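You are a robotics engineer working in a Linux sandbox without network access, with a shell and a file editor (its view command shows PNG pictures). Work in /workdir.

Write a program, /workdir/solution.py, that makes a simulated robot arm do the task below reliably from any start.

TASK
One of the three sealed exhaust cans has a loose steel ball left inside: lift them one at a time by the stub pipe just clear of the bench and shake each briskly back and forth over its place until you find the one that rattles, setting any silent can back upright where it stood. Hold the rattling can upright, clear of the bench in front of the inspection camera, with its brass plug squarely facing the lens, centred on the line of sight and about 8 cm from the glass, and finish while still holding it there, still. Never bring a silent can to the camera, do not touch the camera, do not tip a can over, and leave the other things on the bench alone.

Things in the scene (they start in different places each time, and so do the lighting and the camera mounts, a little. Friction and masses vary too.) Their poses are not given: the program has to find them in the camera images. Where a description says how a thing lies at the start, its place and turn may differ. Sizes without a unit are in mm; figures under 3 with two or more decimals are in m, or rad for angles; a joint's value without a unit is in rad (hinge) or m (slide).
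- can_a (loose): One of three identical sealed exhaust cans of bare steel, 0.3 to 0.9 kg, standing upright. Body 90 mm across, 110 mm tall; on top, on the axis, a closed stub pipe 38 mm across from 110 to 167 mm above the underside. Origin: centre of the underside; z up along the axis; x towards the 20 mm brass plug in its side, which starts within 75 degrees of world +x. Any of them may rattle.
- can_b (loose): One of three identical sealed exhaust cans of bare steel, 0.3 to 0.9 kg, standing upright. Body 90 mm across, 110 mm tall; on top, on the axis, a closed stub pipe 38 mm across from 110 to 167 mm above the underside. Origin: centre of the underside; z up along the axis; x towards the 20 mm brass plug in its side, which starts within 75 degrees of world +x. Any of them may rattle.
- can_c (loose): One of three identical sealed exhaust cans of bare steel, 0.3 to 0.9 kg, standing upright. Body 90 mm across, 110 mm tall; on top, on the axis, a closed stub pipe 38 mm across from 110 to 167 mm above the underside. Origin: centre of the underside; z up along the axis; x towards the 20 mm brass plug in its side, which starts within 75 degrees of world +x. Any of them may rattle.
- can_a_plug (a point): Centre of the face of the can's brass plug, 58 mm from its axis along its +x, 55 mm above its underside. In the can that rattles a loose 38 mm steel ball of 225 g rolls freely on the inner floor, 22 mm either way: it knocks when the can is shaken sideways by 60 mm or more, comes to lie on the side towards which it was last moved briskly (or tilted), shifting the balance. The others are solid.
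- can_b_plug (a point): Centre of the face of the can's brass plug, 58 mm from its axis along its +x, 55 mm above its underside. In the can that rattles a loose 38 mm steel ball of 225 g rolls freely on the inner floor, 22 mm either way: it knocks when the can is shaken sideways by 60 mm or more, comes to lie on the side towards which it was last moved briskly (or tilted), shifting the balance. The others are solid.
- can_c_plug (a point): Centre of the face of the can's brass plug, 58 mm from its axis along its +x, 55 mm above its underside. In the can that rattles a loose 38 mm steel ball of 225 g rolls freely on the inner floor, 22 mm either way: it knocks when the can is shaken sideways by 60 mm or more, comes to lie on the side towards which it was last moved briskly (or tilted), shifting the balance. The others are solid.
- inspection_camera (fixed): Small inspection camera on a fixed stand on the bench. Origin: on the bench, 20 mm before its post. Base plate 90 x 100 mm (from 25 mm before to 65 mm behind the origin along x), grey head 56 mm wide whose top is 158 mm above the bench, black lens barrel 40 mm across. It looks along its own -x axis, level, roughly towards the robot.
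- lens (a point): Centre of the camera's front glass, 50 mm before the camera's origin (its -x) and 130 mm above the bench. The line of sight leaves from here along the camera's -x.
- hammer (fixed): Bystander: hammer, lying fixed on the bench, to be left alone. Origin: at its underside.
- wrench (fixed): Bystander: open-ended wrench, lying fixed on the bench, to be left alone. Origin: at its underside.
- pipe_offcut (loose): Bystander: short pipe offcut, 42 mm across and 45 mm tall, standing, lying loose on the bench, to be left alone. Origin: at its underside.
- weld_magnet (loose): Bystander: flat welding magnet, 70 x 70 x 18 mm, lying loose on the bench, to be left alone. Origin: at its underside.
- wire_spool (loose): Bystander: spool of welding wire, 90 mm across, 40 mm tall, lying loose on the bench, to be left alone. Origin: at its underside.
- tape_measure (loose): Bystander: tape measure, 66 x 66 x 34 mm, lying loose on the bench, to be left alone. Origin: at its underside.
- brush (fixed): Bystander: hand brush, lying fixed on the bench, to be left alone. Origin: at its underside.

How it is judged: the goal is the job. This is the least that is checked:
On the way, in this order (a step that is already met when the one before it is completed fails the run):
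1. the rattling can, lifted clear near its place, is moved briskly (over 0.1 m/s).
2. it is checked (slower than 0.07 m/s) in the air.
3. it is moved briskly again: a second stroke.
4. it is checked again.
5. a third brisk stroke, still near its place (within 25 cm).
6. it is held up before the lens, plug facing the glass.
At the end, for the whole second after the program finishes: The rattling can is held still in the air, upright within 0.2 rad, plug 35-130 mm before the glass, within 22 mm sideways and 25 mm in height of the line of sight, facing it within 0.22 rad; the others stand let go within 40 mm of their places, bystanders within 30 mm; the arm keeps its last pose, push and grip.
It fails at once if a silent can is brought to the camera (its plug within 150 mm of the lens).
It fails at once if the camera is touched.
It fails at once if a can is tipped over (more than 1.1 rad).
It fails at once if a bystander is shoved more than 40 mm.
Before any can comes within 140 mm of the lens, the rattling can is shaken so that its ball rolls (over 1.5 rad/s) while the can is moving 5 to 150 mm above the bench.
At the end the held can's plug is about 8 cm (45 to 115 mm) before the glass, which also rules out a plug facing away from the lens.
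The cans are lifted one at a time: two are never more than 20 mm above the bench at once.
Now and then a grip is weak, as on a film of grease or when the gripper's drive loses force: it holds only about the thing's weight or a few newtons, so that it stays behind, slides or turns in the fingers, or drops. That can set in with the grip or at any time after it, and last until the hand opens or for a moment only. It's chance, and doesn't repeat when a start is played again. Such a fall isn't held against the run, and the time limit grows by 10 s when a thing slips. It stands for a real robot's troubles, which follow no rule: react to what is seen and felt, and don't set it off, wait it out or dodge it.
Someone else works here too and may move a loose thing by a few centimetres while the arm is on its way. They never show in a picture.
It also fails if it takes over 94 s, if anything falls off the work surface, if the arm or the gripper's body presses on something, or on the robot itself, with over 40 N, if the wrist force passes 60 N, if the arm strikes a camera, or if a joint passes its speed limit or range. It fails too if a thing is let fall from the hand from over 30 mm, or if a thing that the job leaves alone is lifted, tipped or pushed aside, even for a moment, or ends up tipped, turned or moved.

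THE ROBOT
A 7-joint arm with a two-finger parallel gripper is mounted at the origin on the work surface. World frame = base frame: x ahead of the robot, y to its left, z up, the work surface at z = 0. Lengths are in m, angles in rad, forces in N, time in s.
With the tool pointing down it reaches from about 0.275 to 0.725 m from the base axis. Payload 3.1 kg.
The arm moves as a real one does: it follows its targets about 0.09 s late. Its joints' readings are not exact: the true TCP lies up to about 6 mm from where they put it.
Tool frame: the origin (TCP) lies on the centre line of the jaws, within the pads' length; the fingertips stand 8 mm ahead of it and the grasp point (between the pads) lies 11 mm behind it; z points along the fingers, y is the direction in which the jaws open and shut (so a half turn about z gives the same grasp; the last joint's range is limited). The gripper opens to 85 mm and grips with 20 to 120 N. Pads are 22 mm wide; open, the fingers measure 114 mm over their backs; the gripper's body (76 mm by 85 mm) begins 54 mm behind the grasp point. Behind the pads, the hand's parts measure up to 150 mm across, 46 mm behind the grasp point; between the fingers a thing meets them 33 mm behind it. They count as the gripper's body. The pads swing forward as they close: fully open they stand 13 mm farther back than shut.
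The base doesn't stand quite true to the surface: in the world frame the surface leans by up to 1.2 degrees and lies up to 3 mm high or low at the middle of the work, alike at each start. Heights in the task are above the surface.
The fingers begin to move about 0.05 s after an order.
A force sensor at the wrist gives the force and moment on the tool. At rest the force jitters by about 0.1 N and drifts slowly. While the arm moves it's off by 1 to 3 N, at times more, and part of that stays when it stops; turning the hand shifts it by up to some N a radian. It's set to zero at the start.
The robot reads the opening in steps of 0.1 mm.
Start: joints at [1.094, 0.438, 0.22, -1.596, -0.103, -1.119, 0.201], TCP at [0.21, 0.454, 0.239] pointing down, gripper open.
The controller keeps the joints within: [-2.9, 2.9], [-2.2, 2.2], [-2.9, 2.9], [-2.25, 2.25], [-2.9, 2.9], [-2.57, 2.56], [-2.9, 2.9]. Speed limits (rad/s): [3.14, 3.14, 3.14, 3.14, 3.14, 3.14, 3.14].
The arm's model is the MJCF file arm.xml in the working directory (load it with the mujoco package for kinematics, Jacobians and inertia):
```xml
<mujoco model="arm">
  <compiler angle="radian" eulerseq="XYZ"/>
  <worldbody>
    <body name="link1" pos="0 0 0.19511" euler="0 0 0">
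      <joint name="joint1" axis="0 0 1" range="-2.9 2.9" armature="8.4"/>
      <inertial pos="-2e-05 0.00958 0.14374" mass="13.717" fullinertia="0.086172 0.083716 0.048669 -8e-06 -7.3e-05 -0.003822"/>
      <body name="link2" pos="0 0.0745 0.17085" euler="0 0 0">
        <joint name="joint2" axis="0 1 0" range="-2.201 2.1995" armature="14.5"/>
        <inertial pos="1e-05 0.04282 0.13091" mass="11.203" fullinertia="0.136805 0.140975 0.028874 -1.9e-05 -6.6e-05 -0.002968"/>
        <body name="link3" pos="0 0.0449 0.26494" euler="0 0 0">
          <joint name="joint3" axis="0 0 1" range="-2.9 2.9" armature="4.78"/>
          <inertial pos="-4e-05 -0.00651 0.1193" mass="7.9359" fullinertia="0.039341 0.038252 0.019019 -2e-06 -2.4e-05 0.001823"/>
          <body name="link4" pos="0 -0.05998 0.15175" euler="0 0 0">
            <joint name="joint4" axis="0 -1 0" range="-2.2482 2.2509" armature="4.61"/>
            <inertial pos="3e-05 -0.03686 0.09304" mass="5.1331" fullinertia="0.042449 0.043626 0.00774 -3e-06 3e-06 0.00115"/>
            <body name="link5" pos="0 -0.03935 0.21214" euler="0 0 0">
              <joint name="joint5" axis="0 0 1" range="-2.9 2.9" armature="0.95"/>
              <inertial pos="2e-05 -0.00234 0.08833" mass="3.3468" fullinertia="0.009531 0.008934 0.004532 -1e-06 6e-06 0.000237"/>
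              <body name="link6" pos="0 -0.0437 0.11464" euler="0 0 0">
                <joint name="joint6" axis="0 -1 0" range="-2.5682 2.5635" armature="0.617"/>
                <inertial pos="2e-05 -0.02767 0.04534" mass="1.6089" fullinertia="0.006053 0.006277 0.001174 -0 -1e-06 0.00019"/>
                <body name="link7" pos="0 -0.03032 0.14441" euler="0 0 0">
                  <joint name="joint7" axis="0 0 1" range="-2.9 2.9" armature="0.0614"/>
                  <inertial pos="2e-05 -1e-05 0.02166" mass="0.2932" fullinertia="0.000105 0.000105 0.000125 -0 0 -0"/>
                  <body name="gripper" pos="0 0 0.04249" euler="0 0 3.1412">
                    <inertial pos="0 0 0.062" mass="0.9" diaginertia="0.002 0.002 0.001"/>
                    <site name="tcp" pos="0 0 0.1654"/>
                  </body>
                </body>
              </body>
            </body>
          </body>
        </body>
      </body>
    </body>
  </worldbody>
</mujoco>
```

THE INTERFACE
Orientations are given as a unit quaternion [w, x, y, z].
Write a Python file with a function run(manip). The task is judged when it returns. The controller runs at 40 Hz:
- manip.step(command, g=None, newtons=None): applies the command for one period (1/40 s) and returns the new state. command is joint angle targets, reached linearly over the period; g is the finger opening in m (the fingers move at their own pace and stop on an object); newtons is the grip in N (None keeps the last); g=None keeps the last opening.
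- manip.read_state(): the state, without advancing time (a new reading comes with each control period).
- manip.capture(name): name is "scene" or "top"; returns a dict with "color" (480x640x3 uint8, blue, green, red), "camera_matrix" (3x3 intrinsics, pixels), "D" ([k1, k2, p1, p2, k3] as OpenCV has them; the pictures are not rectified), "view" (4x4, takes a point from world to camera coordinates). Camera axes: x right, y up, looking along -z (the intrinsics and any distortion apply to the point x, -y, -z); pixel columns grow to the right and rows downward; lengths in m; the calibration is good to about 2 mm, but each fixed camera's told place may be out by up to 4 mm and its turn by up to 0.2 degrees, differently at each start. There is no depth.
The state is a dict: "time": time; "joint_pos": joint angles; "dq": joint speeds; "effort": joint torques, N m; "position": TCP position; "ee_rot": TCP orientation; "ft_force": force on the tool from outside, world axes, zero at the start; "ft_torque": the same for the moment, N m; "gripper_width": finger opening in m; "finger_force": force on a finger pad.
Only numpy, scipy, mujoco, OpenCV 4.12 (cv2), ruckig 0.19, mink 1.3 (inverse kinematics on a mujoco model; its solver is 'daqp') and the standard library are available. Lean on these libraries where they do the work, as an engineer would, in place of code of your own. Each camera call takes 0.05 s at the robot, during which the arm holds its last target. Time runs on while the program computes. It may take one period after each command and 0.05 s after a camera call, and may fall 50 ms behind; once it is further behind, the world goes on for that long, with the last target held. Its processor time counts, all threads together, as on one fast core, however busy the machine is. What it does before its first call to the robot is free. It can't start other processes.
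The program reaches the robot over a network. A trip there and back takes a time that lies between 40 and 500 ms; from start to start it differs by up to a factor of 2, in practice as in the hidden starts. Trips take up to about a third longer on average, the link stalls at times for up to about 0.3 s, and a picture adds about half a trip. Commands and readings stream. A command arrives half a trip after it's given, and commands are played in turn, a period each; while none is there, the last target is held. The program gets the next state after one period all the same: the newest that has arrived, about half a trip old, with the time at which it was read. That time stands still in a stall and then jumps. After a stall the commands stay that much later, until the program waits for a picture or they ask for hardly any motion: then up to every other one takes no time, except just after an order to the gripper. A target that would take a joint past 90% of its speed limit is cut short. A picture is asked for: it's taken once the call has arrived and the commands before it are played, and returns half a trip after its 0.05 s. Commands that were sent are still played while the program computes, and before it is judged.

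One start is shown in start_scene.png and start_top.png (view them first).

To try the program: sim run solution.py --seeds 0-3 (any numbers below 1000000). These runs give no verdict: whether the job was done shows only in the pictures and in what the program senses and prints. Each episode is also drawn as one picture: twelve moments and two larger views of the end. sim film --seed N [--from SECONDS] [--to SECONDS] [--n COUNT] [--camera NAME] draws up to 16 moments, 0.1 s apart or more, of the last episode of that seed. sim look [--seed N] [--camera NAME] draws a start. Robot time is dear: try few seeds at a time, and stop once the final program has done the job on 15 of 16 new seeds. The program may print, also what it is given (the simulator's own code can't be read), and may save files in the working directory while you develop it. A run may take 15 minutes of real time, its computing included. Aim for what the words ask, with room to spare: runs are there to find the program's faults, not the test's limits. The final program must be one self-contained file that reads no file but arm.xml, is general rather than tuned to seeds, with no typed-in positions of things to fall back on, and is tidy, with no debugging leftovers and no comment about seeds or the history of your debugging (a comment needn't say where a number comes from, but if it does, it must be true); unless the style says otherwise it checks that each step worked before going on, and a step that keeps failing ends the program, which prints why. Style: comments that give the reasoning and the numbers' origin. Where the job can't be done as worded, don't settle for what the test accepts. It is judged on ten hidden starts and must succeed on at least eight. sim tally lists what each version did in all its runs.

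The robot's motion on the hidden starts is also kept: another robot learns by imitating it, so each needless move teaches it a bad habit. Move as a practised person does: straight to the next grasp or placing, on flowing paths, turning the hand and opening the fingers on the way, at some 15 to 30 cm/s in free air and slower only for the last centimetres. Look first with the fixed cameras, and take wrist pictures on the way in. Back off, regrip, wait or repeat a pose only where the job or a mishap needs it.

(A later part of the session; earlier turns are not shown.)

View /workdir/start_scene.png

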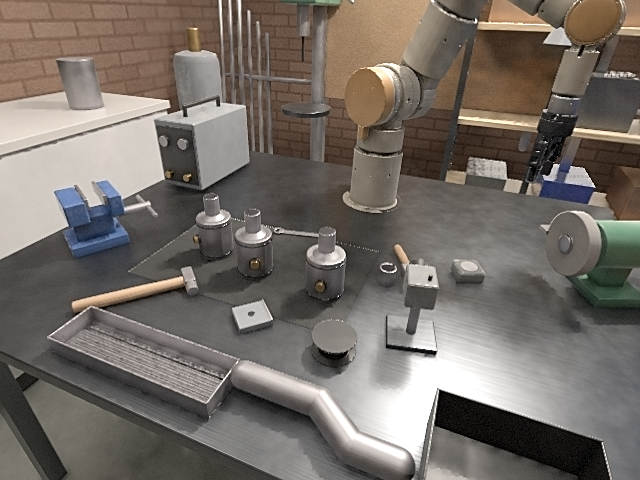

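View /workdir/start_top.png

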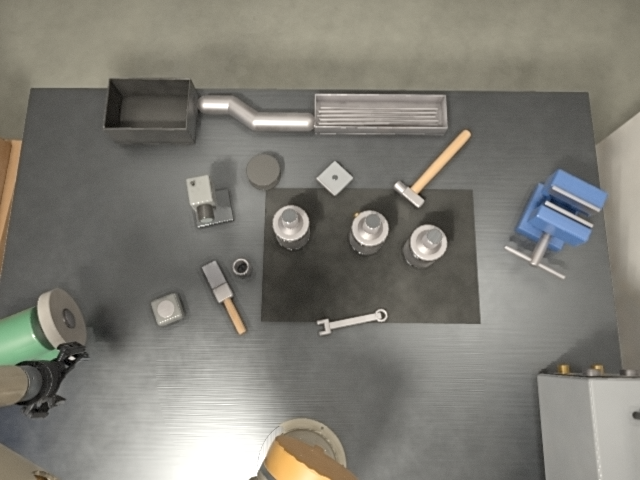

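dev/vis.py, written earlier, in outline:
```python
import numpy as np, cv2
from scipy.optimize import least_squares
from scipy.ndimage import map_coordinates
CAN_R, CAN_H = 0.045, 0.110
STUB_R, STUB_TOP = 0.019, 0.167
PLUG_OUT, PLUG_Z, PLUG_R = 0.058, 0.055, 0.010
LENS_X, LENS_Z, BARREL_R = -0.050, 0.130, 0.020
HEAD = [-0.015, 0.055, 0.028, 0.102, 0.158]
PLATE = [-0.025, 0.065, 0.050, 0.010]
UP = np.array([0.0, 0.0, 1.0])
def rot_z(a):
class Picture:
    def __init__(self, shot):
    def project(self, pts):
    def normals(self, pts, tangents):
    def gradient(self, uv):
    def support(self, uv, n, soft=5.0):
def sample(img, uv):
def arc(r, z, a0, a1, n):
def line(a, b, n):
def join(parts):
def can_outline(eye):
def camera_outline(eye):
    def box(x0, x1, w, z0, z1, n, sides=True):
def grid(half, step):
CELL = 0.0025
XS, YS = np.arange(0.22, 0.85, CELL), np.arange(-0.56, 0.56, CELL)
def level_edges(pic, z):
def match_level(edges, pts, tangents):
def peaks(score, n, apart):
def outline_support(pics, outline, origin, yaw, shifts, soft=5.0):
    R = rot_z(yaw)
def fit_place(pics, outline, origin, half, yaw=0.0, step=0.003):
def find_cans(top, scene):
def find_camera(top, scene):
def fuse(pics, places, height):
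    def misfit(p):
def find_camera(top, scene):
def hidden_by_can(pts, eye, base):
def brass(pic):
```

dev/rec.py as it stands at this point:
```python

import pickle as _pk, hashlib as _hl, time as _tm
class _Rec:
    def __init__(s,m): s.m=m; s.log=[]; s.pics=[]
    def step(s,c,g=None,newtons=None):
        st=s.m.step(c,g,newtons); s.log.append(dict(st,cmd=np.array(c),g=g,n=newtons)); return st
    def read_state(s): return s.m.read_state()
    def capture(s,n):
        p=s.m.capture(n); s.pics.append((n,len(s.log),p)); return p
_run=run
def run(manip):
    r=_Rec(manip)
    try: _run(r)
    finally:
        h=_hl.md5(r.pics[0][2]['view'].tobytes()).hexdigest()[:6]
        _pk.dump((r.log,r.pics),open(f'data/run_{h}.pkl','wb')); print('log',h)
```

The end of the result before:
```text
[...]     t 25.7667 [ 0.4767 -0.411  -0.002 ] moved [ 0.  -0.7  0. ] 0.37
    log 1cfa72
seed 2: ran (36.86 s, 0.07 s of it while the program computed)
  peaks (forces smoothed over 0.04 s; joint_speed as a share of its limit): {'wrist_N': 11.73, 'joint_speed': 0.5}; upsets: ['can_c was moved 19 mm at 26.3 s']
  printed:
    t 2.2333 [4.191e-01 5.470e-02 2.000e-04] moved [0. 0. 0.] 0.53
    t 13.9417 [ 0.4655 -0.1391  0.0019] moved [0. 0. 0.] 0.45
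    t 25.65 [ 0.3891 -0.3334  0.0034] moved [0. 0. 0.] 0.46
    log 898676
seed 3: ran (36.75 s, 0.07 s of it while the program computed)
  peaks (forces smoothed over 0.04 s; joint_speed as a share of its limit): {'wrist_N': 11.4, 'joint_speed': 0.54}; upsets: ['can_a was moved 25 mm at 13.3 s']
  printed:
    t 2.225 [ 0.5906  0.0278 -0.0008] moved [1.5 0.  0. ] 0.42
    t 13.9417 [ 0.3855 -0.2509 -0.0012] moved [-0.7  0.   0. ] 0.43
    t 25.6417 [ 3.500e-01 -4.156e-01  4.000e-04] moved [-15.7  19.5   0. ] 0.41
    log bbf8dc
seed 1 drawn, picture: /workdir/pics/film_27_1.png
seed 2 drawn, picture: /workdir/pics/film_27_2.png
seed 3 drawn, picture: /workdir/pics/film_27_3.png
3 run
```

```bash
cd /workdir; python -c "import matplotlib; print(matplotlib.__version__)"; cat > dev/plot.py <<'E'
import sys,pickle,numpy as np,cv2
def plot(hs,t0=0,t1=1e9,out='pics/p.png'):
  rows=[]
  for h in hs:
    L,_=pickle.load(open(f'data/run_{h}.pkl','rb')); L=[s for s in L if t0<=s['time']<=t1]
    t=np.array([s['time'] for s in L]); g=lambda k:np.array([s[k] for s in L]).reshape(len(L),-1)
    P=g('position'); F=g('ft_force')
    for name,Y in (('pos',P-P.mean(0)),('F',F),('T',g('ft_torque')),('w mm,ff',np.c_[g('gripper_width')*1e3,g('finger_force')])):
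        H=(440 if len(hs)==1 else 150) if name in 'FT' else (200 if len(hs)==1 else 90)
        im=np.full((H,1900,3),255,np.uint8); lo,hi=Y.min(),Y.max()+1e-9
        if name=='F': lo,hi=max(lo,-15),min(hi,10)
        if name=='T': lo,hi=max(lo,-1.2),min(hi,1.2)
        X=(t-t[0])/(t[-1]-t[0])*1880+10
        for s in range(int(t[0])+1,int(t[-1])+1):
            x=int(np.interp(s,t,X)); cv2.line(im,(x,0),(x,H),(225,225,225)); cv2.putText(im,str(s),(x,H-3),0,.35,(0,0,0))
        y0=int(H-5-(0-lo)/(hi-lo)*(H-10)); cv2.line(im,(0,y0),(1900,y0),(180,180,180))
        for k in range(Y.shape[1]): cv2.polylines(im,[np.c_[X,H-5-(Y[:,k]-lo)/(hi-lo)*(H-10)].astype(np.int32)],False,[(0,0,220),(0,150,0),(220,0,0)][k],1,cv2.LINE_AA)
        cv2.putText(im,f'{h} {name} {lo:.2f}..{hi:.2f}',(5,14),0,.5,(0,0,0)); im[-1]=0; rows.append(im)
  cv2.imwrite(out,np.vstack(rows))
if __name__=='__main__': plot(sys.argv[1].split(','),*map(float,sys.argv[2:4]))
E
python dev/plot.py 1cfa72,898676,bbf8dc
```

View /workdir/pics/p.png

View /workdir/pics/film_27_1.png

```text
Traceback (most recent call last):
  File "<string>", line 1, in <module>
    import matplotlib; print(matplotlib.__version__)
    ^^^^^^^^^^^^^^^^^
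ModuleNotFoundError: No module named 'matplotlib'
```

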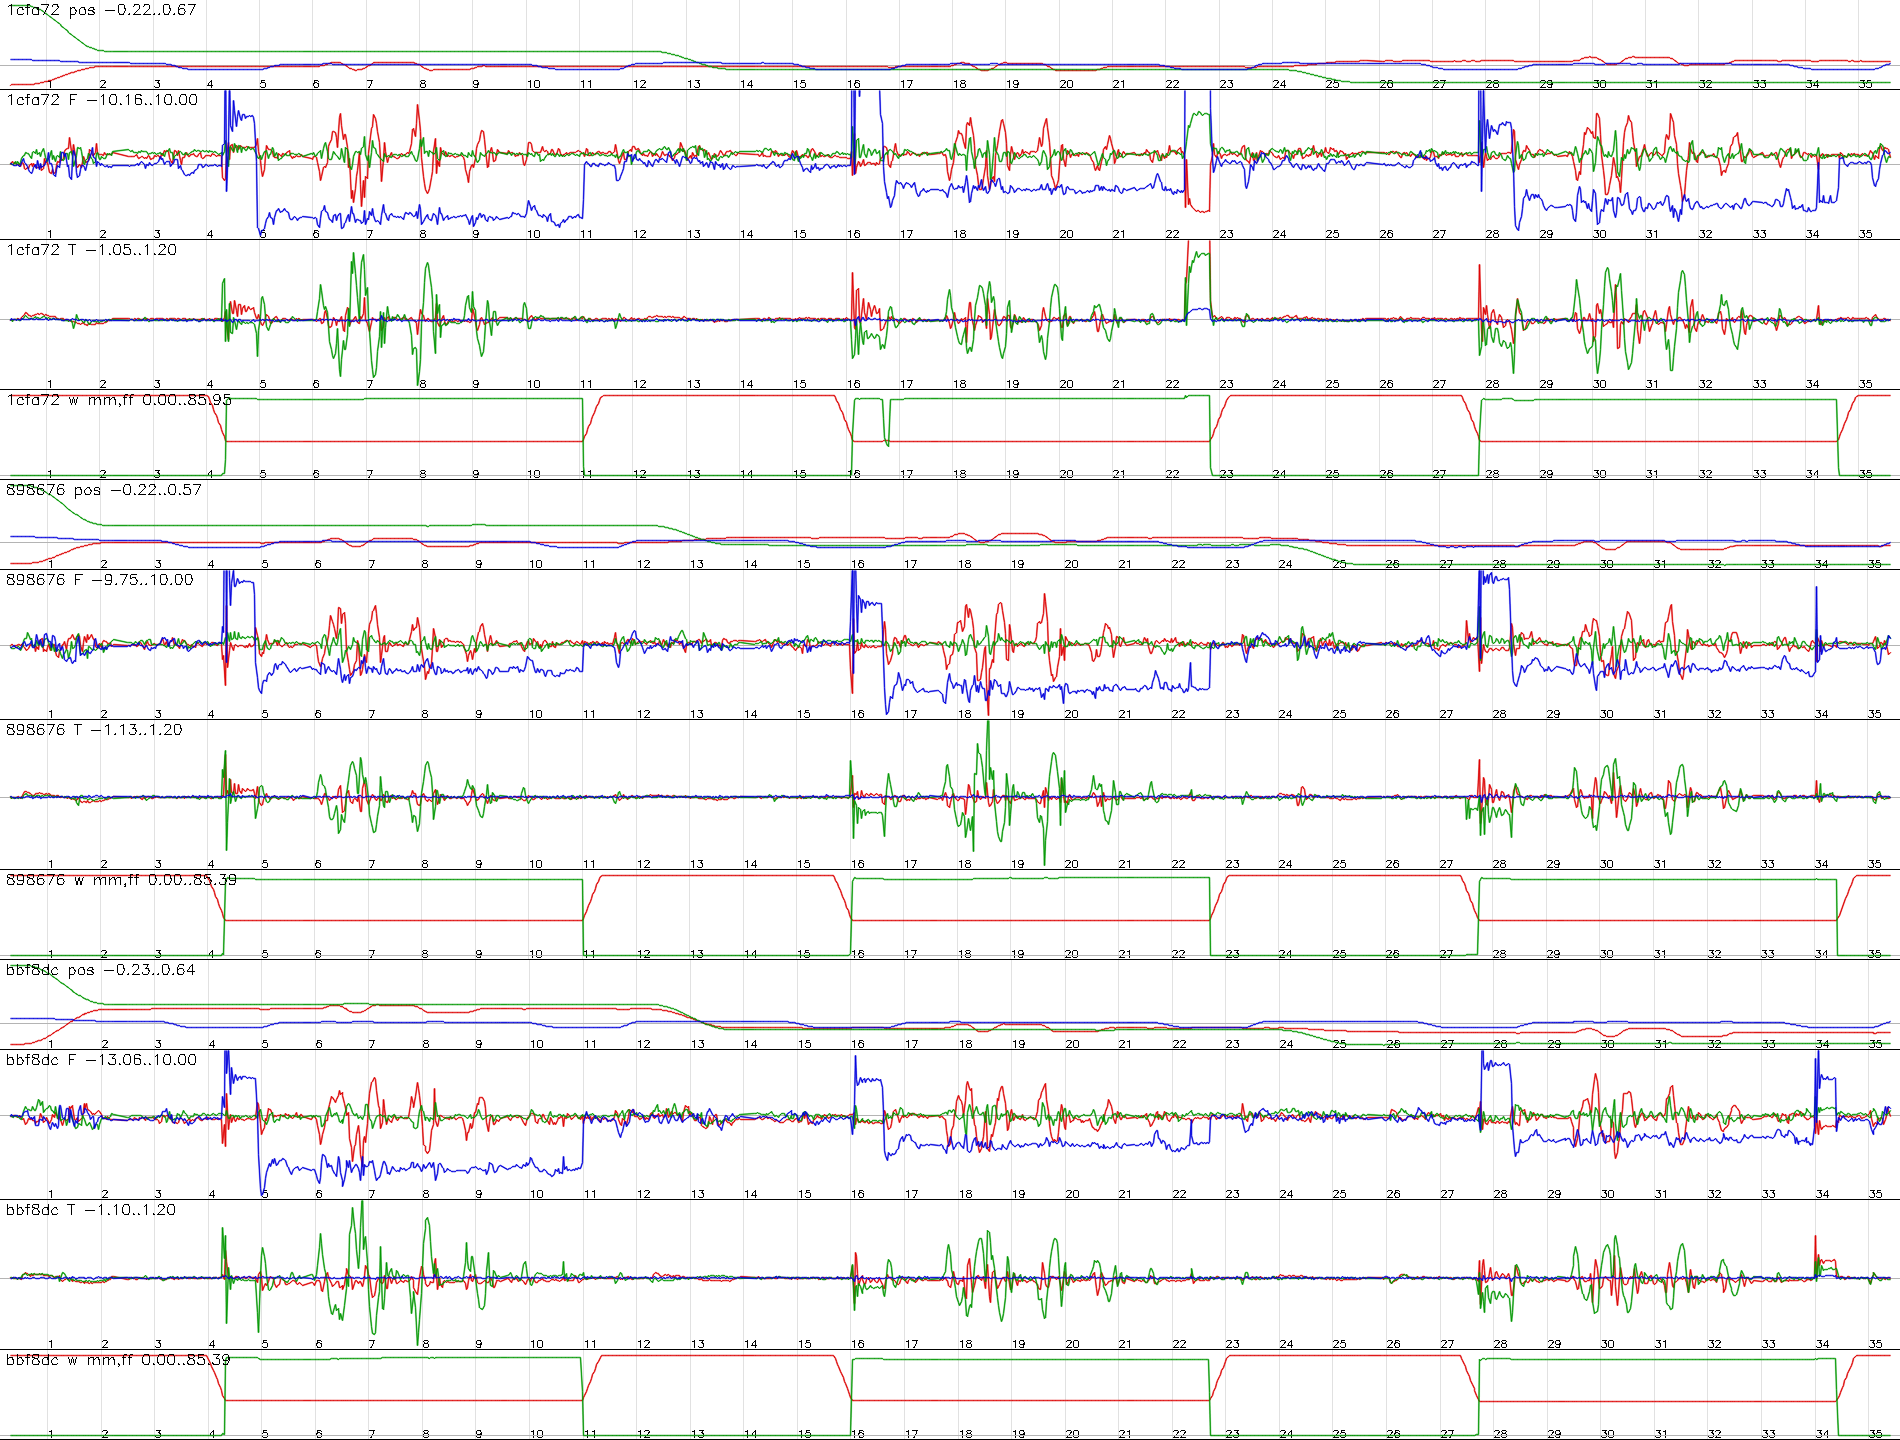

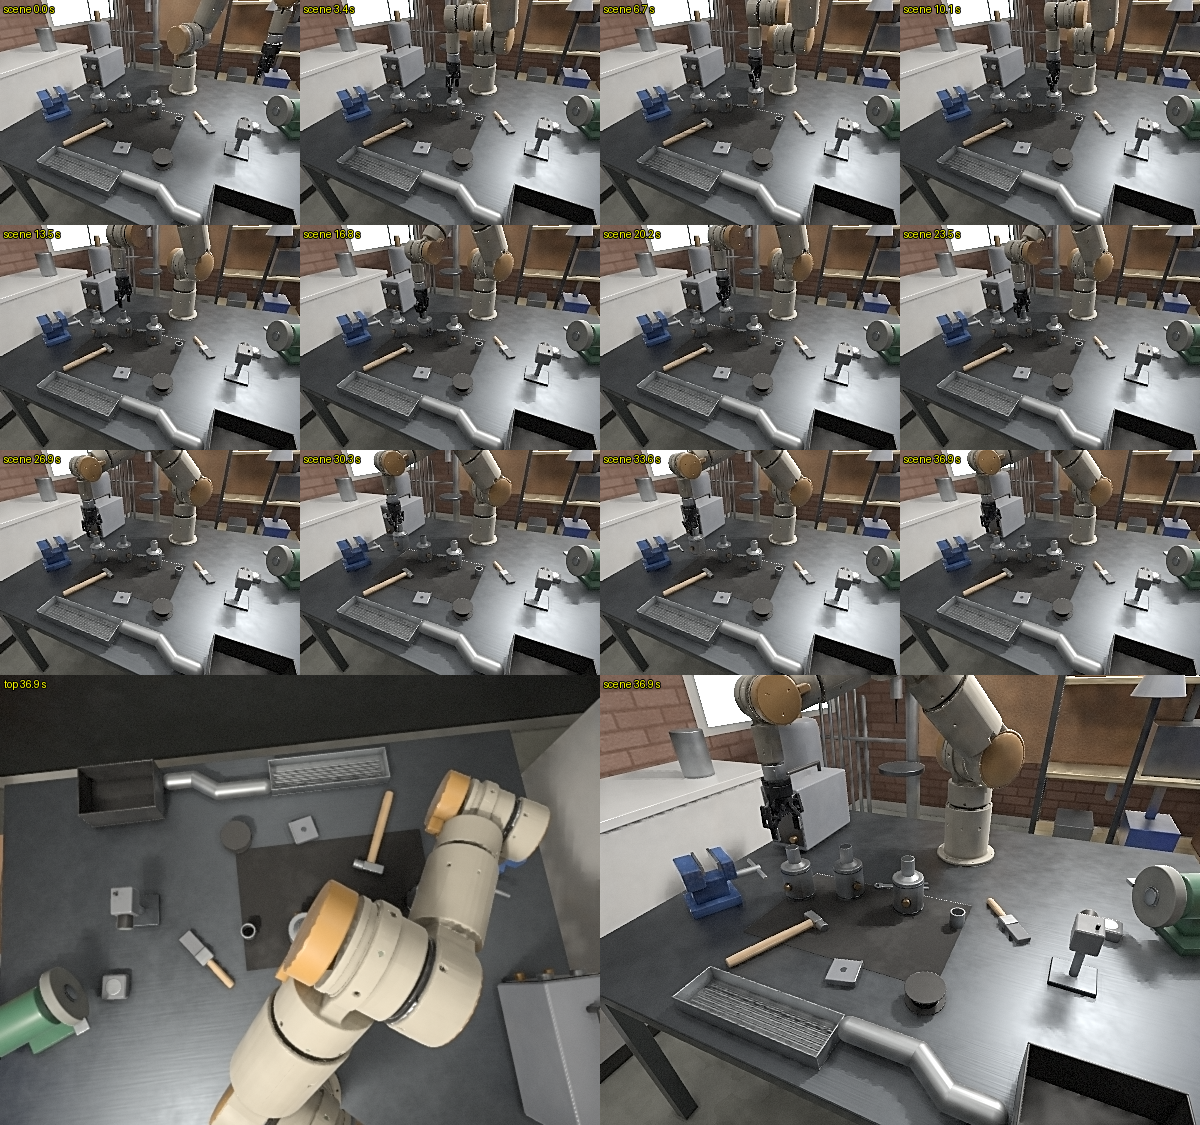

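```bash
cd /workdir; cat > dev/an.py <<'E'
import sys,pickle,numpy as np,cv2
np.set_printoptions(precision=3,suppress=True,linewidth=200)
rows=[]
for h in ('1cfa72','898676','bbf8dc'):
    L,pics=pickle.load(open(f'data/run_{h}.pkl','rb'))
    g=lambda k:np.array([s[k] for s in L]); F,T,P,t=g('ft_force'),g('ft_torque'),g('position'),g('time')
    idx=[i for n,i,_ in pics][2:]; row=[]
    for k in range(3):
        a,b=idx[4*k+2],idx[4*k+3]
        im=np.full((420,640,3),255,np.uint8); X=np.linspace(0,639,b-a+20)
        for y in (-.1,0,.1): cv2.line(im,(0,int(210-y*600)),(640,int(210-y*600)),(200,200,200))
        s=slice(a,b+20)
        for Y,c in ((T[s,1]*600,(0,150,0)),(T[s,0]*600,(200,200,255)),((P[s,0]-P[a,0])*4000,(200,0,0))):
            cv2.polylines(im,[np.c_[X,210-Y].astype(np.int32)],False,c,1,cv2.LINE_AA)
        im[:,-1]=0;im[-1]=0;row.append(im)
        print(h,k,'Fz',F[a-6:a,2].mean().round(2),'Ty',np.array([T[a+i:a+i+10,1].mean() for i in (-10,64,104,134)]),'Fx',np.array([F[a+i:a+i+10,0].mean() for i in (-10,64,104,134)]),P[a]-P[b],L[a]['gripper_width'],L[a]['joint_pos']-L[a]['cmd'])
    rows.append(np.hstack(row))
cv2.imwrite('pics/p.png',np.vstack(rows))
E
python dev/an.py
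```

View /workdir/pics/p.png

```text
1cfa72 0 Fz -7.72 Ty [ 0.001  0.024 -0.052 -0.026] Fx [1.162 1.298 1.237 1.589] [-0.001  0.     0.001] 0.036442 [ 0.001  0.     0.    -0.001 -0.     0.     0.   ]
1cfa72 1 Fz -3.74 Ty [-0.012 -0.022 -0.017 -0.026] Fx [1.498 1.748 1.487 1.552] [-0.001 -0.     0.001] 0.036442 [-0.001  0.    -0.    -0.001 -0.     0.    -0.   ]
1cfa72 2 Fz -6.05 Ty [-0.01  -0.018 -0.028 -0.022] Fx [1.484 1.528 1.269 1.425] [-0.002 -0.001  0.001] 0.036442 [-0.     0.001  0.    -0.001 -0.     0.     0.   ]
898676 0 Fz -3.28 Ty [-0.005 -0.006 -0.    -0.017] Fx [0.136 0.165 0.576 0.405] [-0.001 -0.     0.001] 0.036442 [ 0.001  0.    -0.    -0.001 -0.     0.     0.   ]
898676 1 Fz -6.38 Ty [ 0.014  0.032 -0.042 -0.003] Fx [0.163 0.338 0.232 0.607] [-0.001 -0.     0.001] 0.036442 [-0.     0.001 -0.    -0.001 -0.     0.     0.   ]
898676 2 Fz -3.25 Ty [-0.005 -0.014 -0.017 -0.017] Fx [0.306 0.366 0.13  0.148] [-0.001  0.     0.   ] 0.036442 [-0.     0.001 -0.    -0.001 -0.     0.    -0.   ]
bbf8dc 0 Fz -8.65 Ty [ 0.017  0.048 -0.042  0.018] Fx [-0.053 -0.399 -0.381 -0.639] [-0.001  0.     0.001] 0.036442 [-0.001  0.001 -0.    -0.001 -0.     0.     0.   ]
bbf8dc 1 Fz -4.83 Ty [-0.004  0.     0.005 -0.017] Fx [-0.169 -0.488 -0.785 -0.119] [-0.     0.001  0.   ] 0.036442 [ 0.     0.     0.    -0.001 -0.     0.    -0.   ]
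bbf8dc 2 Fz -4.15 Ty [ 0.001 -0.017 -0.007  0.002] Fx [-0.255 -0.119 -0.207 -0.385] [-0.001  0.    -0.   ] 0.036176 [-0.001  0.    -0.    -0.001 -0.     0.    -0.   ]
```

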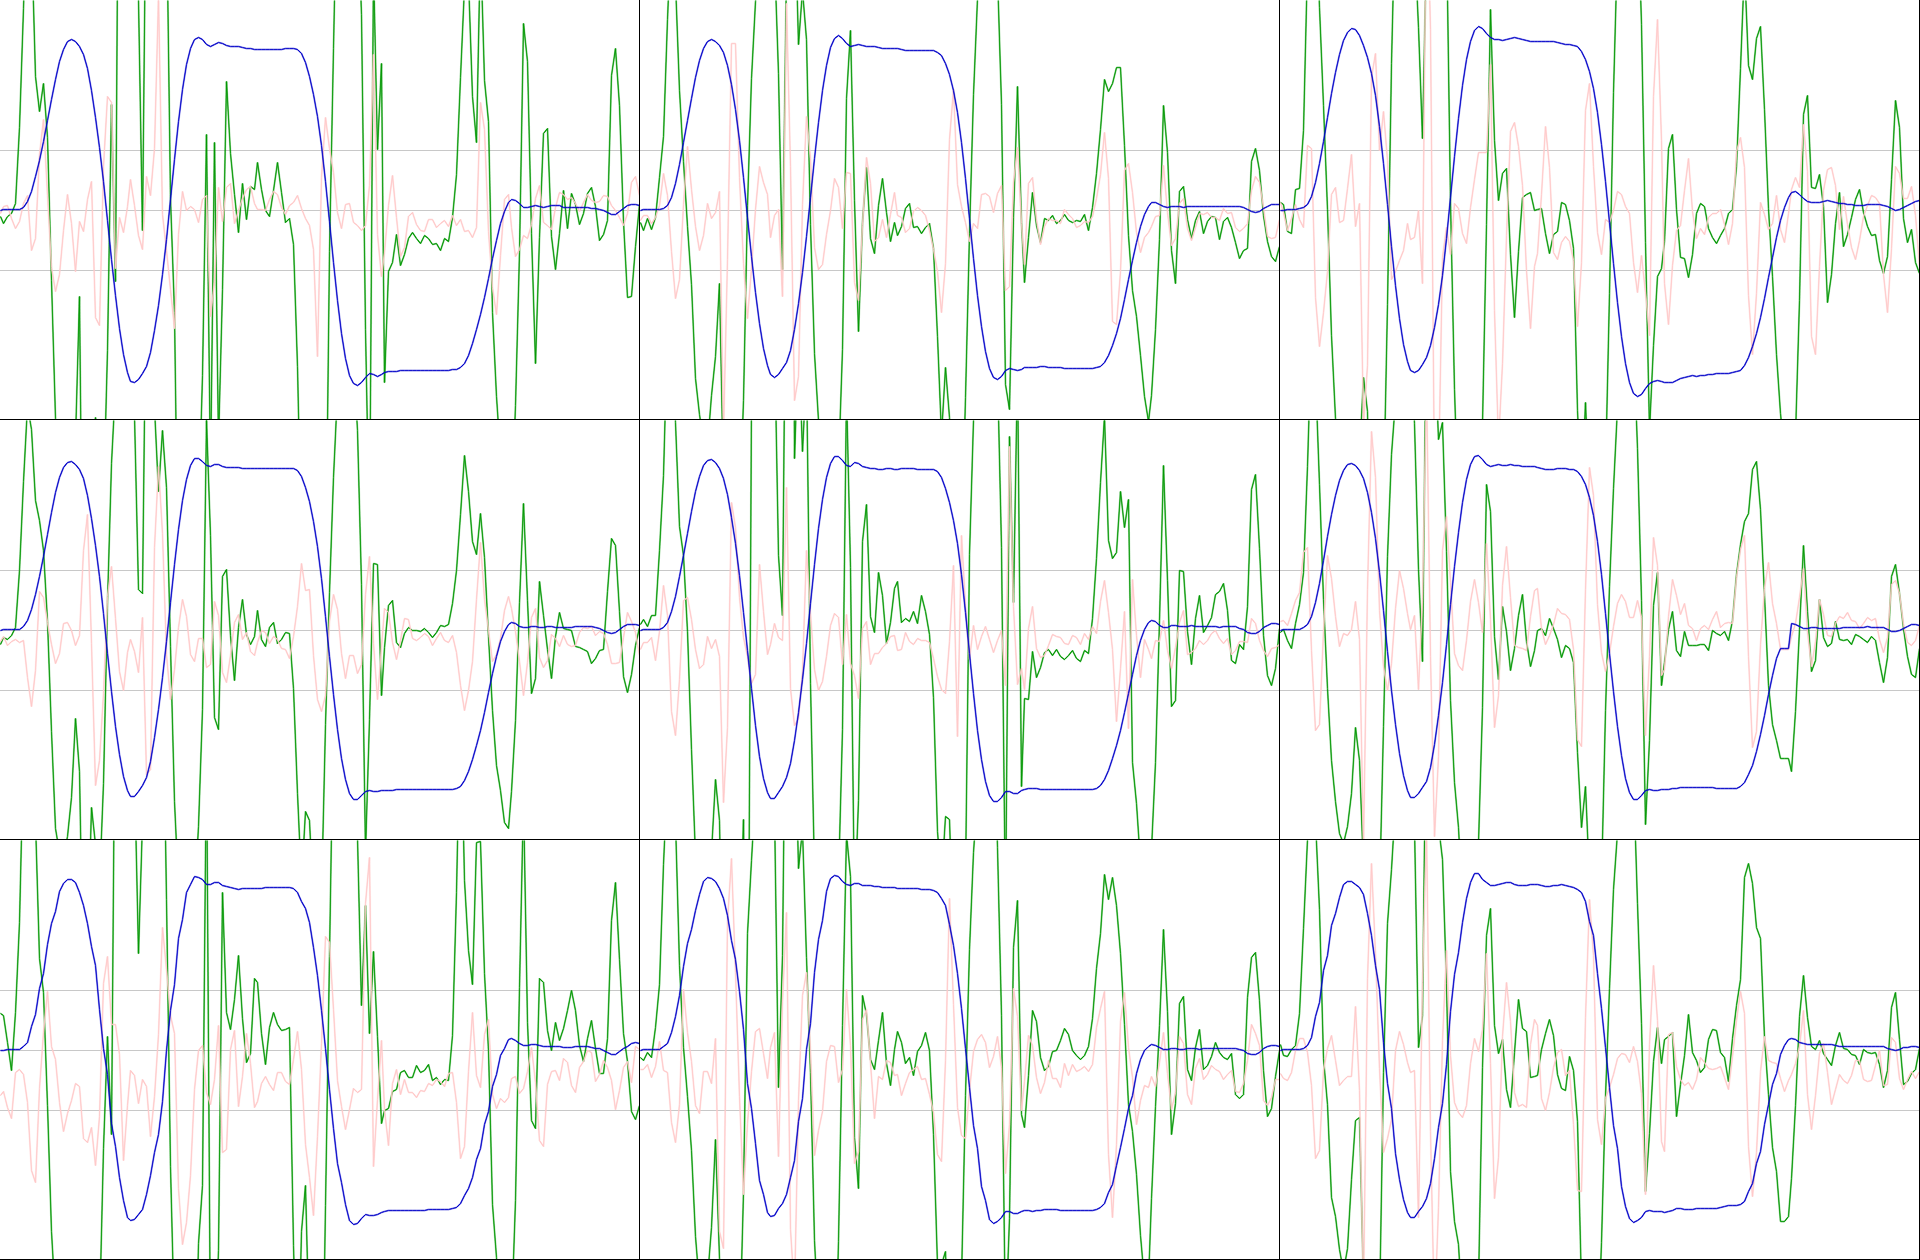

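```bash
cd /workdir; cat > dev/an2.py <<'E'
import sys,pickle; sys.path.insert(0,'dev')
from vis import *
np.set_printoptions(precision=4,suppress=True,linewidth=200)
L,pics=pickle.load(open('data/run_1cfa72.pkl','rb'))
for s in L:
    if 15.9<s['time']<16.85 or 22.1<s['time']<22.5: print(round(s['time'],3),s['position'],s['ft_force'].round(1),s['ft_torque'].round(2),s['gripper_width'],round(s['finger_force']))
rows=[]
for h in ('1cfa72','898676','bbf8dc'):
    L,pics=pickle.load(open(f'data/run_{h}.pkl','rb')); row=[]
    print('stalls',sorted(np.diff([s['time'] for s in L]).round(2))[-22:])
    for k in range(3):
      for j in (0,2):
        n,i,p=pics[2+4*k+j]; pic=Picture(p); o=L[i-1]['position']-[0,0,.136 if j else .205]
        c=pic.project(o+[0,0,.11]); r=45
        row.append(cv2.resize(cv2.getRectSubPix(pic.bgr,(2*r+1,2*r+31),(float(c[0]),float(c[1]))),None,fx=3.5,fy=3.5,interpolation=cv2.INTER_CUBIC))
    rows.append(np.hstack(row))
cv2.imwrite('pics/p.png',np.vstack(rows))
E
python dev/an2.py
```

View /workdir/pics/p.png

```text
15.925 [ 0.4124 -0.2648  0.1315] [ 0.9  1.7 -0.3] [ 0.    0.   -0.02] 0.06703200000000001 0
15.95 [ 0.4124 -0.2647  0.1315] [ 1.   1.4 -0.1] [ 0.01 -0.03  0.  ] 0.063441 0
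15.975 [ 0.4124 -0.2647  0.1314] [ 1.1  1.6 -0.2] [ 0.01 -0.03 -0.01] 0.05985 0
16.0 [ 0.4124 -0.2647  0.1314] [ 1.   1.4 -0.3] [ 0.02 -0.02 -0.  ] 0.056126 0
16.025 [ 0.4124 -0.2647  0.1314] [ 0.8  1.6 -0.1] [ 0.01 -0.   -0.02] 0.052402000000000004 0
16.05 [ 0.4124 -0.2648  0.1314] [ 0.9  1.5 -0.1] [-0. -0.  0.] 0.048545000000000005 0
16.075 [ 0.4124 -0.2648  0.1315] [ 0.9  1.4 -0.1] [-0.   -0.01 -0.01] 0.044688000000000005 0
16.1 [ 0.4129 -0.2649  0.1316] [1.9 1.  1.8] [-0.01 -0.32 -0.01] 0.040831 1
16.125 [ 0.413  -0.2649  0.1317] [-1.6  5.5 43.2] [ 0.75 -0.62 -0.01] 0.037107 43
16.15 [ 0.4136 -0.2652  0.1322] [ 4.4  0.1 -1.5] [-0.13 -0.56  0.  ] 0.036442 80
16.175 [ 0.4132 -0.2652  0.132 ] [-1.3  0.8 14.8] [-0.16 -0.31 -0.09] 0.036442 82
16.2 [ 0.4132 -0.2653  0.132 ] [-0.4  3.5 12.2] [ 0.47 -0.    0.  ] 0.036442 82
16.225 [ 0.4131 -0.2653  0.132 ] [ 0.4  3.8 12.7] [ 0.5  -0.57  0.05] 0.036442 82
16.25 [ 0.4132 -0.2653  0.132 ] [0.2 1.1 9.7] [-0.04 -0.24 -0.02] 0.036442 82
16.275 [ 0.4132 -0.2653  0.132 ] [-0.3  1.  12.1] [-0.06 -0.04 -0.03] 0.036442 82
16.3 [ 0.4132 -0.2653  0.132 ] [ 0.2  2.4 11.6] [ 0.21 -0.34  0.03] 0.036442 82
16.325 [ 0.4132 -0.2653  0.132 ] [ 0.7  2.9 11.6] [ 0.33 -0.41  0.04] 0.036442 82
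16.35 [ 0.4132 -0.2653  0.132 ] [-0.1  1.6 12. ] [ 0.11 -0.2  -0.01] 0.036442 82
16.375 [ 0.4132 -0.2653  0.132 ] [ 0.   1.  11.3] [-0.01 -0.18 -0.02] 0.036442 82
16.4 [ 0.4132 -0.2653  0.132 ] [ 0.3  1.7 11.2] [ 0.14 -0.3   0.  ] 0.036442 82
16.425 [ 0.4132 -0.2653  0.132 ] [ 0.3  2.3 11.9] [ 0.27 -0.31  0.04] 0.036442 82
16.45 [ 0.4132 -0.2653  0.132 ] [ 0.2  1.8 11.7] [ 0.15 -0.27  0.01] 0.036442 82
16.475 [ 0.4132 -0.2653  0.132 ] [ 0.   1.3 11. ] [ 0.05 -0.23 -0.  ] 0.036442 82
16.5 [ 0.4132 -0.2653  0.132 ] [ 0.1  1.6 11.5] [ 0.13 -0.26 -0.01] 0.036442 82
16.525 [ 0.4132 -0.2653  0.132 ] [ 0.2  2.2 11.6] [ 0.23 -0.3   0.02] 0.036442 82
16.55 [ 0.4132 -0.2653  0.132 ] [-0.1  2.1 11.5] [ 0.18 -0.3   0.01] 0.036442 82
16.575 [ 0.4132 -0.2653  0.132 ] [ 0.3  1.6 11.4] [ 0.1  -0.24  0.  ] 0.036442 82
16.6 [ 0.4132 -0.2653  0.132 ] [ 0.1  1.7 11.4] [ 0.11 -0.26  0.  ] 0.036442 82
16.625 [ 0.4132 -0.2653  0.132 ] [ 0.1  2.  11.7] [ 0.18 -0.29  0.02] 0.036442 82
16.65 [ 0.4132 -0.2653  0.1318] [0.9 0.5 7.3] [-0.18 -0.48 -0.02] 0.036442 81
16.675 [ 0.4132 -0.2652  0.1317] [1.  0.6 6. ] [-0.16 -0.41 -0.01] 0.036442 81
16.7 [ 0.4132 -0.2652  0.1317] [ 2.6  0.4 -0.3] [-0.14 -0.42 -0.01] 0.036841 61
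16.725 [ 0.4129 -0.2649  0.1317] [ 2.6  1.2 -2.5] [-0.1  -0.46 -0.02] 0.037107 40
16.75 [ 0.4119 -0.2645  0.1321] [ 2.5  1.7 -4.1] [-0.01 -0.25 -0.01] 0.03724 34
16.775 [ 0.4103 -0.264   0.1331] [ 1.9  1.5 -4.9] [ 0.01 -0.11 -0.01] 0.03724 32
16.8 [ 0.4087 -0.2636  0.1349] [ 0.   2.  -4.6] [ 0.04  0.13 -0.02] 0.037373 31
16.825 [ 0.4077 -0.2633  0.1374] [-0.4  2.1 -6.2] [ 0.    0.21 -0.01] 0.036442 81
22.117 [ 0.4123 -0.2642  0.1547] [ 1.8  2.  -4.2] [-0.01 -0.02 -0.02] 0.036442 82
22.142 [ 0.4123 -0.2642  0.1519] [ 1.9  2.  -4.3] [-0.01 -0.01 -0.01] 0.036442 82
22.167 [ 0.4122 -0.2642  0.1492] [ 1.9  2.  -3.9] [ 0.01 -0.03 -0.  ] 0.036442 82
22.192 [ 0.4122 -0.2641  0.1466] [ 1.5  1.8 -4.1] [-0.02 -0.03 -0.  ] 0.036442 82
22.217 [ 0.4122 -0.2641  0.1443] [ 2.   1.6 -3.6] [-0.   -0.02 -0.01] 0.036442 82
22.242 [ 0.4122 -0.2641  0.1421] [ 2.2  1.7 -3.8] [ 0.   -0.05 -0.03] 0.036442 82
22.267 [ 0.4122 -0.2641  0.1401] [ 2.5  1.5 -4. ] [-0.01 -0.02 -0.03] 0.036442 82
22.292 [ 0.4121 -0.2641  0.1383] [ 1.7  1.5 -3.7] [-0.01 -0.03 -0.03] 0.036442 82
22.317 [ 0.4121 -0.2641  0.1367] [ 1.8  0.9 -4. ] [ 0.   -0.01 -0.01] 0.036442 82
22.342 [ 0.4122 -0.2641  0.1354] [ 1.3  1.5 -3.7] [-0.01 -0.03 -0.03] 0.036442 82
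22.367 [ 0.412  -0.2646  0.1347] [-6.2  2.2 28.9] [0.56 0.68 0.02] 0.036442 85
22.392 [ 0.4125 -0.2652  0.1347] [ 0.8  3.3 13.6] [ 0.63 -0.09  0.07] 0.036442 83
22.417 [ 0.4125 -0.2655  0.1346] [-5.8  5.6 35.5] [1.31 0.58 0.11] 0.036442 86
22.442 [ 0.4128 -0.2657  0.1346] [-5.   5.3 33.1] [1.27 0.85 0.12] 0.036442 86
22.467 [ 0.4129 -0.2658  0.1346] [-5.8  5.9 34.4] [1.41 0.76 0.13] 0.036442 86
22.492 [ 0.4129 -0.2659  0.1346] [-6.2  7.  36.3] [1.67 0.95 0.16] 0.036442 86
stalls [np.float64(0.03), np.float64(0.03), np.float64(0.03), np.float64(0.03), np.float64(0.03), np.float64(0.03), np.float64(0.03), np.float64(0.03), np.float64(0.03), np.float64(0.03), np.float64(0.03), np.float64(0.03), np.float64(0.03), np.float64(0.16), np.float64(0.16), np.float64(0.16), np.float64(0.16), np.float64(0.16), np.float64(0.16), np.float64(0.29), np.float64(0.3), np.float64(0.3)]
stalls [np.float64(0.03), np.float64(0.03), np.float64(0.03), np.float64(0.03), np.float64(0.03), np.float64(0.03), np.float64(0.03), np.float64(0.03), np.float64(0.03), np.float64(0.03), np.float64(0.06), np.float64(0.08), np.float64(0.12), np.float64(0.14), np.float64(0.14), np.float64(0.14), np.float64(0.15), np.float64(0.15), np.float64(0.16), np.float64(0.27), np.float64(0.27), np.float64(0.27)]
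stalls [np.float64(0.03), np.float64(0.03), np.float64(0.03), np.float64(0.03), np.float64(0.03), np.float64(0.03), np.float64(0.03), np.float64(0.03), np.float64(0.03), np.float64(0.03), np.float64(0.03), np.float64(0.03), np.float64(0.03), np.float64(0.13), np.float64(0.15), np.float64(0.15), np.float64(0.15), np.float64(0.15), np.float64(0.16), np.float64(0.26), np.float64(0.27), np.float64(0.27)]
```

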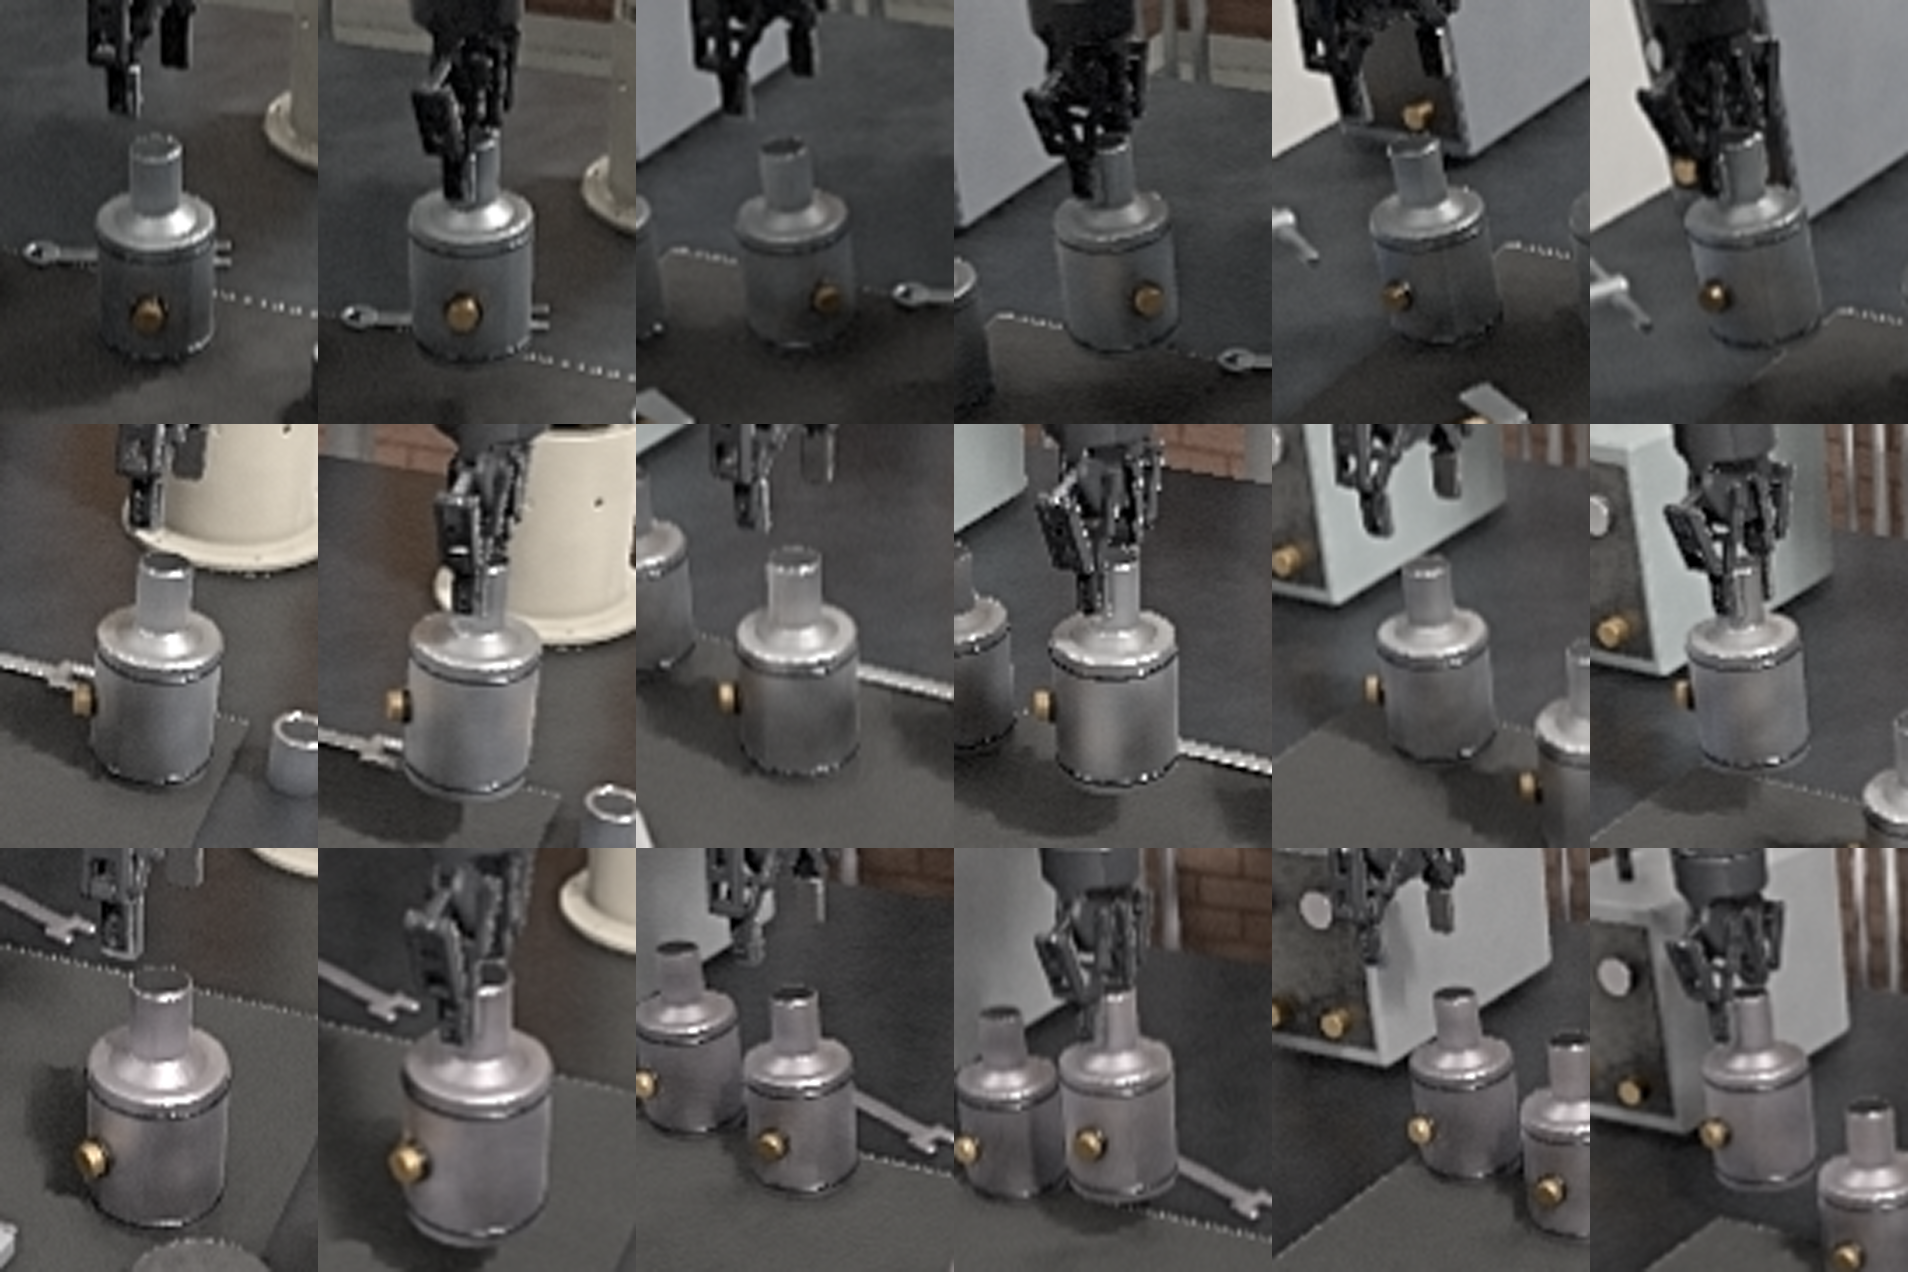

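```bash
cd /workdir; cat > dev/an3.py <<'E'
import sys,pickle; sys.path.insert(0,'dev')
from vis import *
np.set_printoptions(precision=1,suppress=True,linewidth=220)
for h in ('1cfa72','898676','bbf8dc'):
    L,pics=pickle.load(open(f'data/run_{h}.pkl','rb'))
    P=np.array([s['position'] for s in L])*1e3; ff=np.array([s['finger_force'] for s in L])
    for k in range(3):
        a=pics[2+4*k+2][1]; b=pics[2+4*k+3][1]
        s=slice(a-44,a-10,2); print(h,k,'lift x',(P[s,0]-P[a-46,0]),'\n      z',P[s,2]-P[a-46,2],ff[s].min())
        s=slice(b,b+54,3); print('   down x',(P[s,0]-P[a-46,0]))
        n,i,p=pics[2+4*k+2]; pic=Picture(p); o=P[i-1]/1e3-[0,0,.136]
        r=[]
        for j in (2,3):
            n,i,p=pics[2+4*k+j]; pic=Picture(p); o=P[i-1]/1e3-[0,0,.136]
            sh=grid(.02,.001)[:,[2,0,1]]; sc=outline_support([pic],can_outline,o,0,sh); r+=[sh[sc.argmax()][1:]*1e3,round(sc.max(),2)]
        print('   held',r)
E
python dev/an3.py
```

```text
1cfa72 0 lift x [-0.  -0.  -0.  -0.  -0.  -1.9 -5.3 -5.7 -3.9 -2.7 -2.3 -2.  -1.6 -1.2 -1.  -0.8 -0.8] 
      z [ 0.  -0.   0.  -0.   0.   0.6  3.8  9.7 17.4 25.8 34.1 41.8 48.5 53.7 57.2 59.  59.4] 80.70817351341248
   down x [-0.1  0.  -0.2 -0.6 -1.8 -0.4  0.7 -0.1 -0.7 -1.  -1.1 -1.1 -1.1 -1.1 -0.8 -0.5 -0.2 -0.3]
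   held [array([-5., -3.]), np.float64(0.39), array([-4.,  0.]), np.float64(0.37)]
1cfa72 1 lift x [ 0.  -0.   0.  -0.   0.  -1.3 -4.5 -5.5 -4.  -2.6 -2.3 -2.1 -1.7 -1.5 -1.3 -0.9 -1. ] 
      z [ 0.  -0.   0.  -0.1 -0.3  0.1  2.9  8.7 16.7 25.4 33.8 41.6 48.3 53.6 57.1 58.8 59.2] 30.825612545013428
   down x [ 0.1  0.   0.1 -0.1 -1.3 -0.7  0.6  0.1 -0.5 -0.8 -1.  -1.  -1.  -0.6 -0.3 -0.3 -0.3 -0.3]
   held [array([-4., -6.]), np.float64(0.27), array([-5., -6.]), np.float64(0.29)]
1cfa72 2 lift x [-0.1 -0.1 -0.  -0.1 -0.1 -0.2 -3.1 -5.4 -4.8 -3.  -2.1 -2.2 -2.5 -2.5 -2.2 -2.  -2.3] 
      z [-0.  -0.  -0.  -0.  -0.   0.   0.8  5.2 13.7 23.9 33.3 41.3 47.9 53.2 56.8 58.7 59. ] 80.47454237937927
   down x [ 0.8  0.4  0.6  0.7 -0.4 -0.1  1.3  1.4  0.9  0.9  0.4 -0.1 -0.3 -0.4 -0.4 -0.   0.  -0. ]
   held [array([-4.,  0.]), np.float64(0.29), array([-4.,  0.]), np.float64(0.3)]
898676 0 lift x [ 0.   0.   0.   0.  -0.  -2.1 -4.5 -4.3 -2.8 -2.  -1.7 -1.4 -1.  -0.7 -0.6 -0.6 -0.7] 
      z [ 0.   0.   0.   0.   0.   1.   4.8 11.1 18.9 27.3 35.5 43.1 49.6 54.5 57.7 59.2 59.4] 80.16116380691528
   down x [ 0.1  0.3  0.4 -0.2 -1.4  0.3  0.8  0.2 -0.3 -0.6 -0.7 -0.7 -0.7 -0.6 -0.4 -0.   0.1  0.1]
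   held [array([ 0., -2.]), np.float64(0.48), array([ 0., -2.]), np.float64(0.46)]
898676 1 lift x [ 0.   0.   0.  -0.  -0.  -1.7 -5.4 -5.7 -3.7 -2.3 -2.1 -1.8 -1.4 -1.2 -0.9 -0.6 -0.8] 
      z [-0.  -0.  -0.  -0.   0.   0.4  3.4  9.8 18.  26.7 35.1 42.7 49.2 54.2 57.4 59.  59.2] 80.44877886772156
   down x [ 0.1 -0.1  0.  -0.4 -1.8 -0.4  0.8 -0.  -0.6 -0.9 -1.  -1.  -1.  -0.9 -0.7 -0.3 -0.1 -0.1]
   held [array([-1.,  0.]), np.float64(0.42), array([ 2., -2.]), np.float64(0.39)]
898676 2 lift x [ 0.   0.   0.   0.   0.  -1.1 -4.5 -5.2 -3.6 -2.3 -2.2 -2.1 -1.7 -1.5 -1.3 -1.  -1. ] 
      z [ 0.   0.   0.   0.   0.   0.3  2.6  8.9 17.2 26.  34.5 42.1 48.6 53.6 56.9 58.6 58.8] 80.13423085212708
   down x [-0.3 -0.3 -0.2 -0.3 -1.3 -0.6  0.4 -0.2 -0.5 -0.8 -0.8 -0.9 -0.9 -0.8 -0.5 -0.2 -0.1 -0.1]
   held [array([-6.,  1.]), np.float64(0.46), array([-6.,  1.]), np.float64(0.46)]
bbf8dc 0 lift x [-0.  -0.  -0.  -0.  -0.  -0.8 -4.6 -6.  -4.2 -1.5 -0.8 -0.7 -0.6 -0.4 -0.2 -0.1 -0.4] 
      z [-0.   0.   0.   0.  -0.   0.1  1.6  8.6 16.2 27.6 34.9 42.7 50.  54.8 57.4 59.1 59.1] 80.91667056083679
   down x [-0.1 -0.1 -0.1 -0.5 -1.9 -0.6  0.9  0.1 -0.8 -1.1 -1.1 -1.1 -1.1 -1.  -0.8 -0.3 -0.4 -0.3]
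   held [array([ 1., -1.]), np.float64(0.38), array([ 1., -2.]), np.float64(0.4)]
bbf8dc 1 lift x [-0.  -0.  -0.  -0.  -0.  -1.7 -5.2 -5.  -3.2 -2.2 -2.  -1.6 -1.3 -1.  -0.7 -0.4 -0.6] 
      z [-0.  -0.   0.   0.   0.   0.6  4.9 10.4 18.4 26.9 36.5 44.  49.3 54.9 57.9 59.  59.2] 80.27594804763794
   down x [ 0.   0.   0.1 -0.2 -1.5 -0.1  0.7  0.3 -0.2 -0.6 -0.6 -0.6 -0.6 -0.5 -0.3  0.1  0.1  0.2]
   held [array([ 3., -1.]), np.float64(0.42), array([2., 0.]), np.float64(0.43)]
bbf8dc 2 lift x [ 0.   0.   0.   0.   0.  -0.9 -4.1 -5.  -3.5 -2.3 -2.3 -2.3 -1.8 -1.6 -1.5 -1.1 -1.1] 
      z [ 0.   0.   0.   0.   0.   0.2  2.1  8.2 16.9 25.7 34.2 40.5 47.9 52.  55.5 57.3 57.7] 80.07562637329102
   down x [ 0.1  0.1  0.1  0.1 -0.8 -0.2 -0.  -0.3 -0.3 -0.4 -0.5 -0.7 -0.5 -0.5 -0.2 -0.   0.1  0.1]
   held [array([ 5., -1.]), np.float64(0.42), array([ 7., -1.]), np.float64(0.37)]
```

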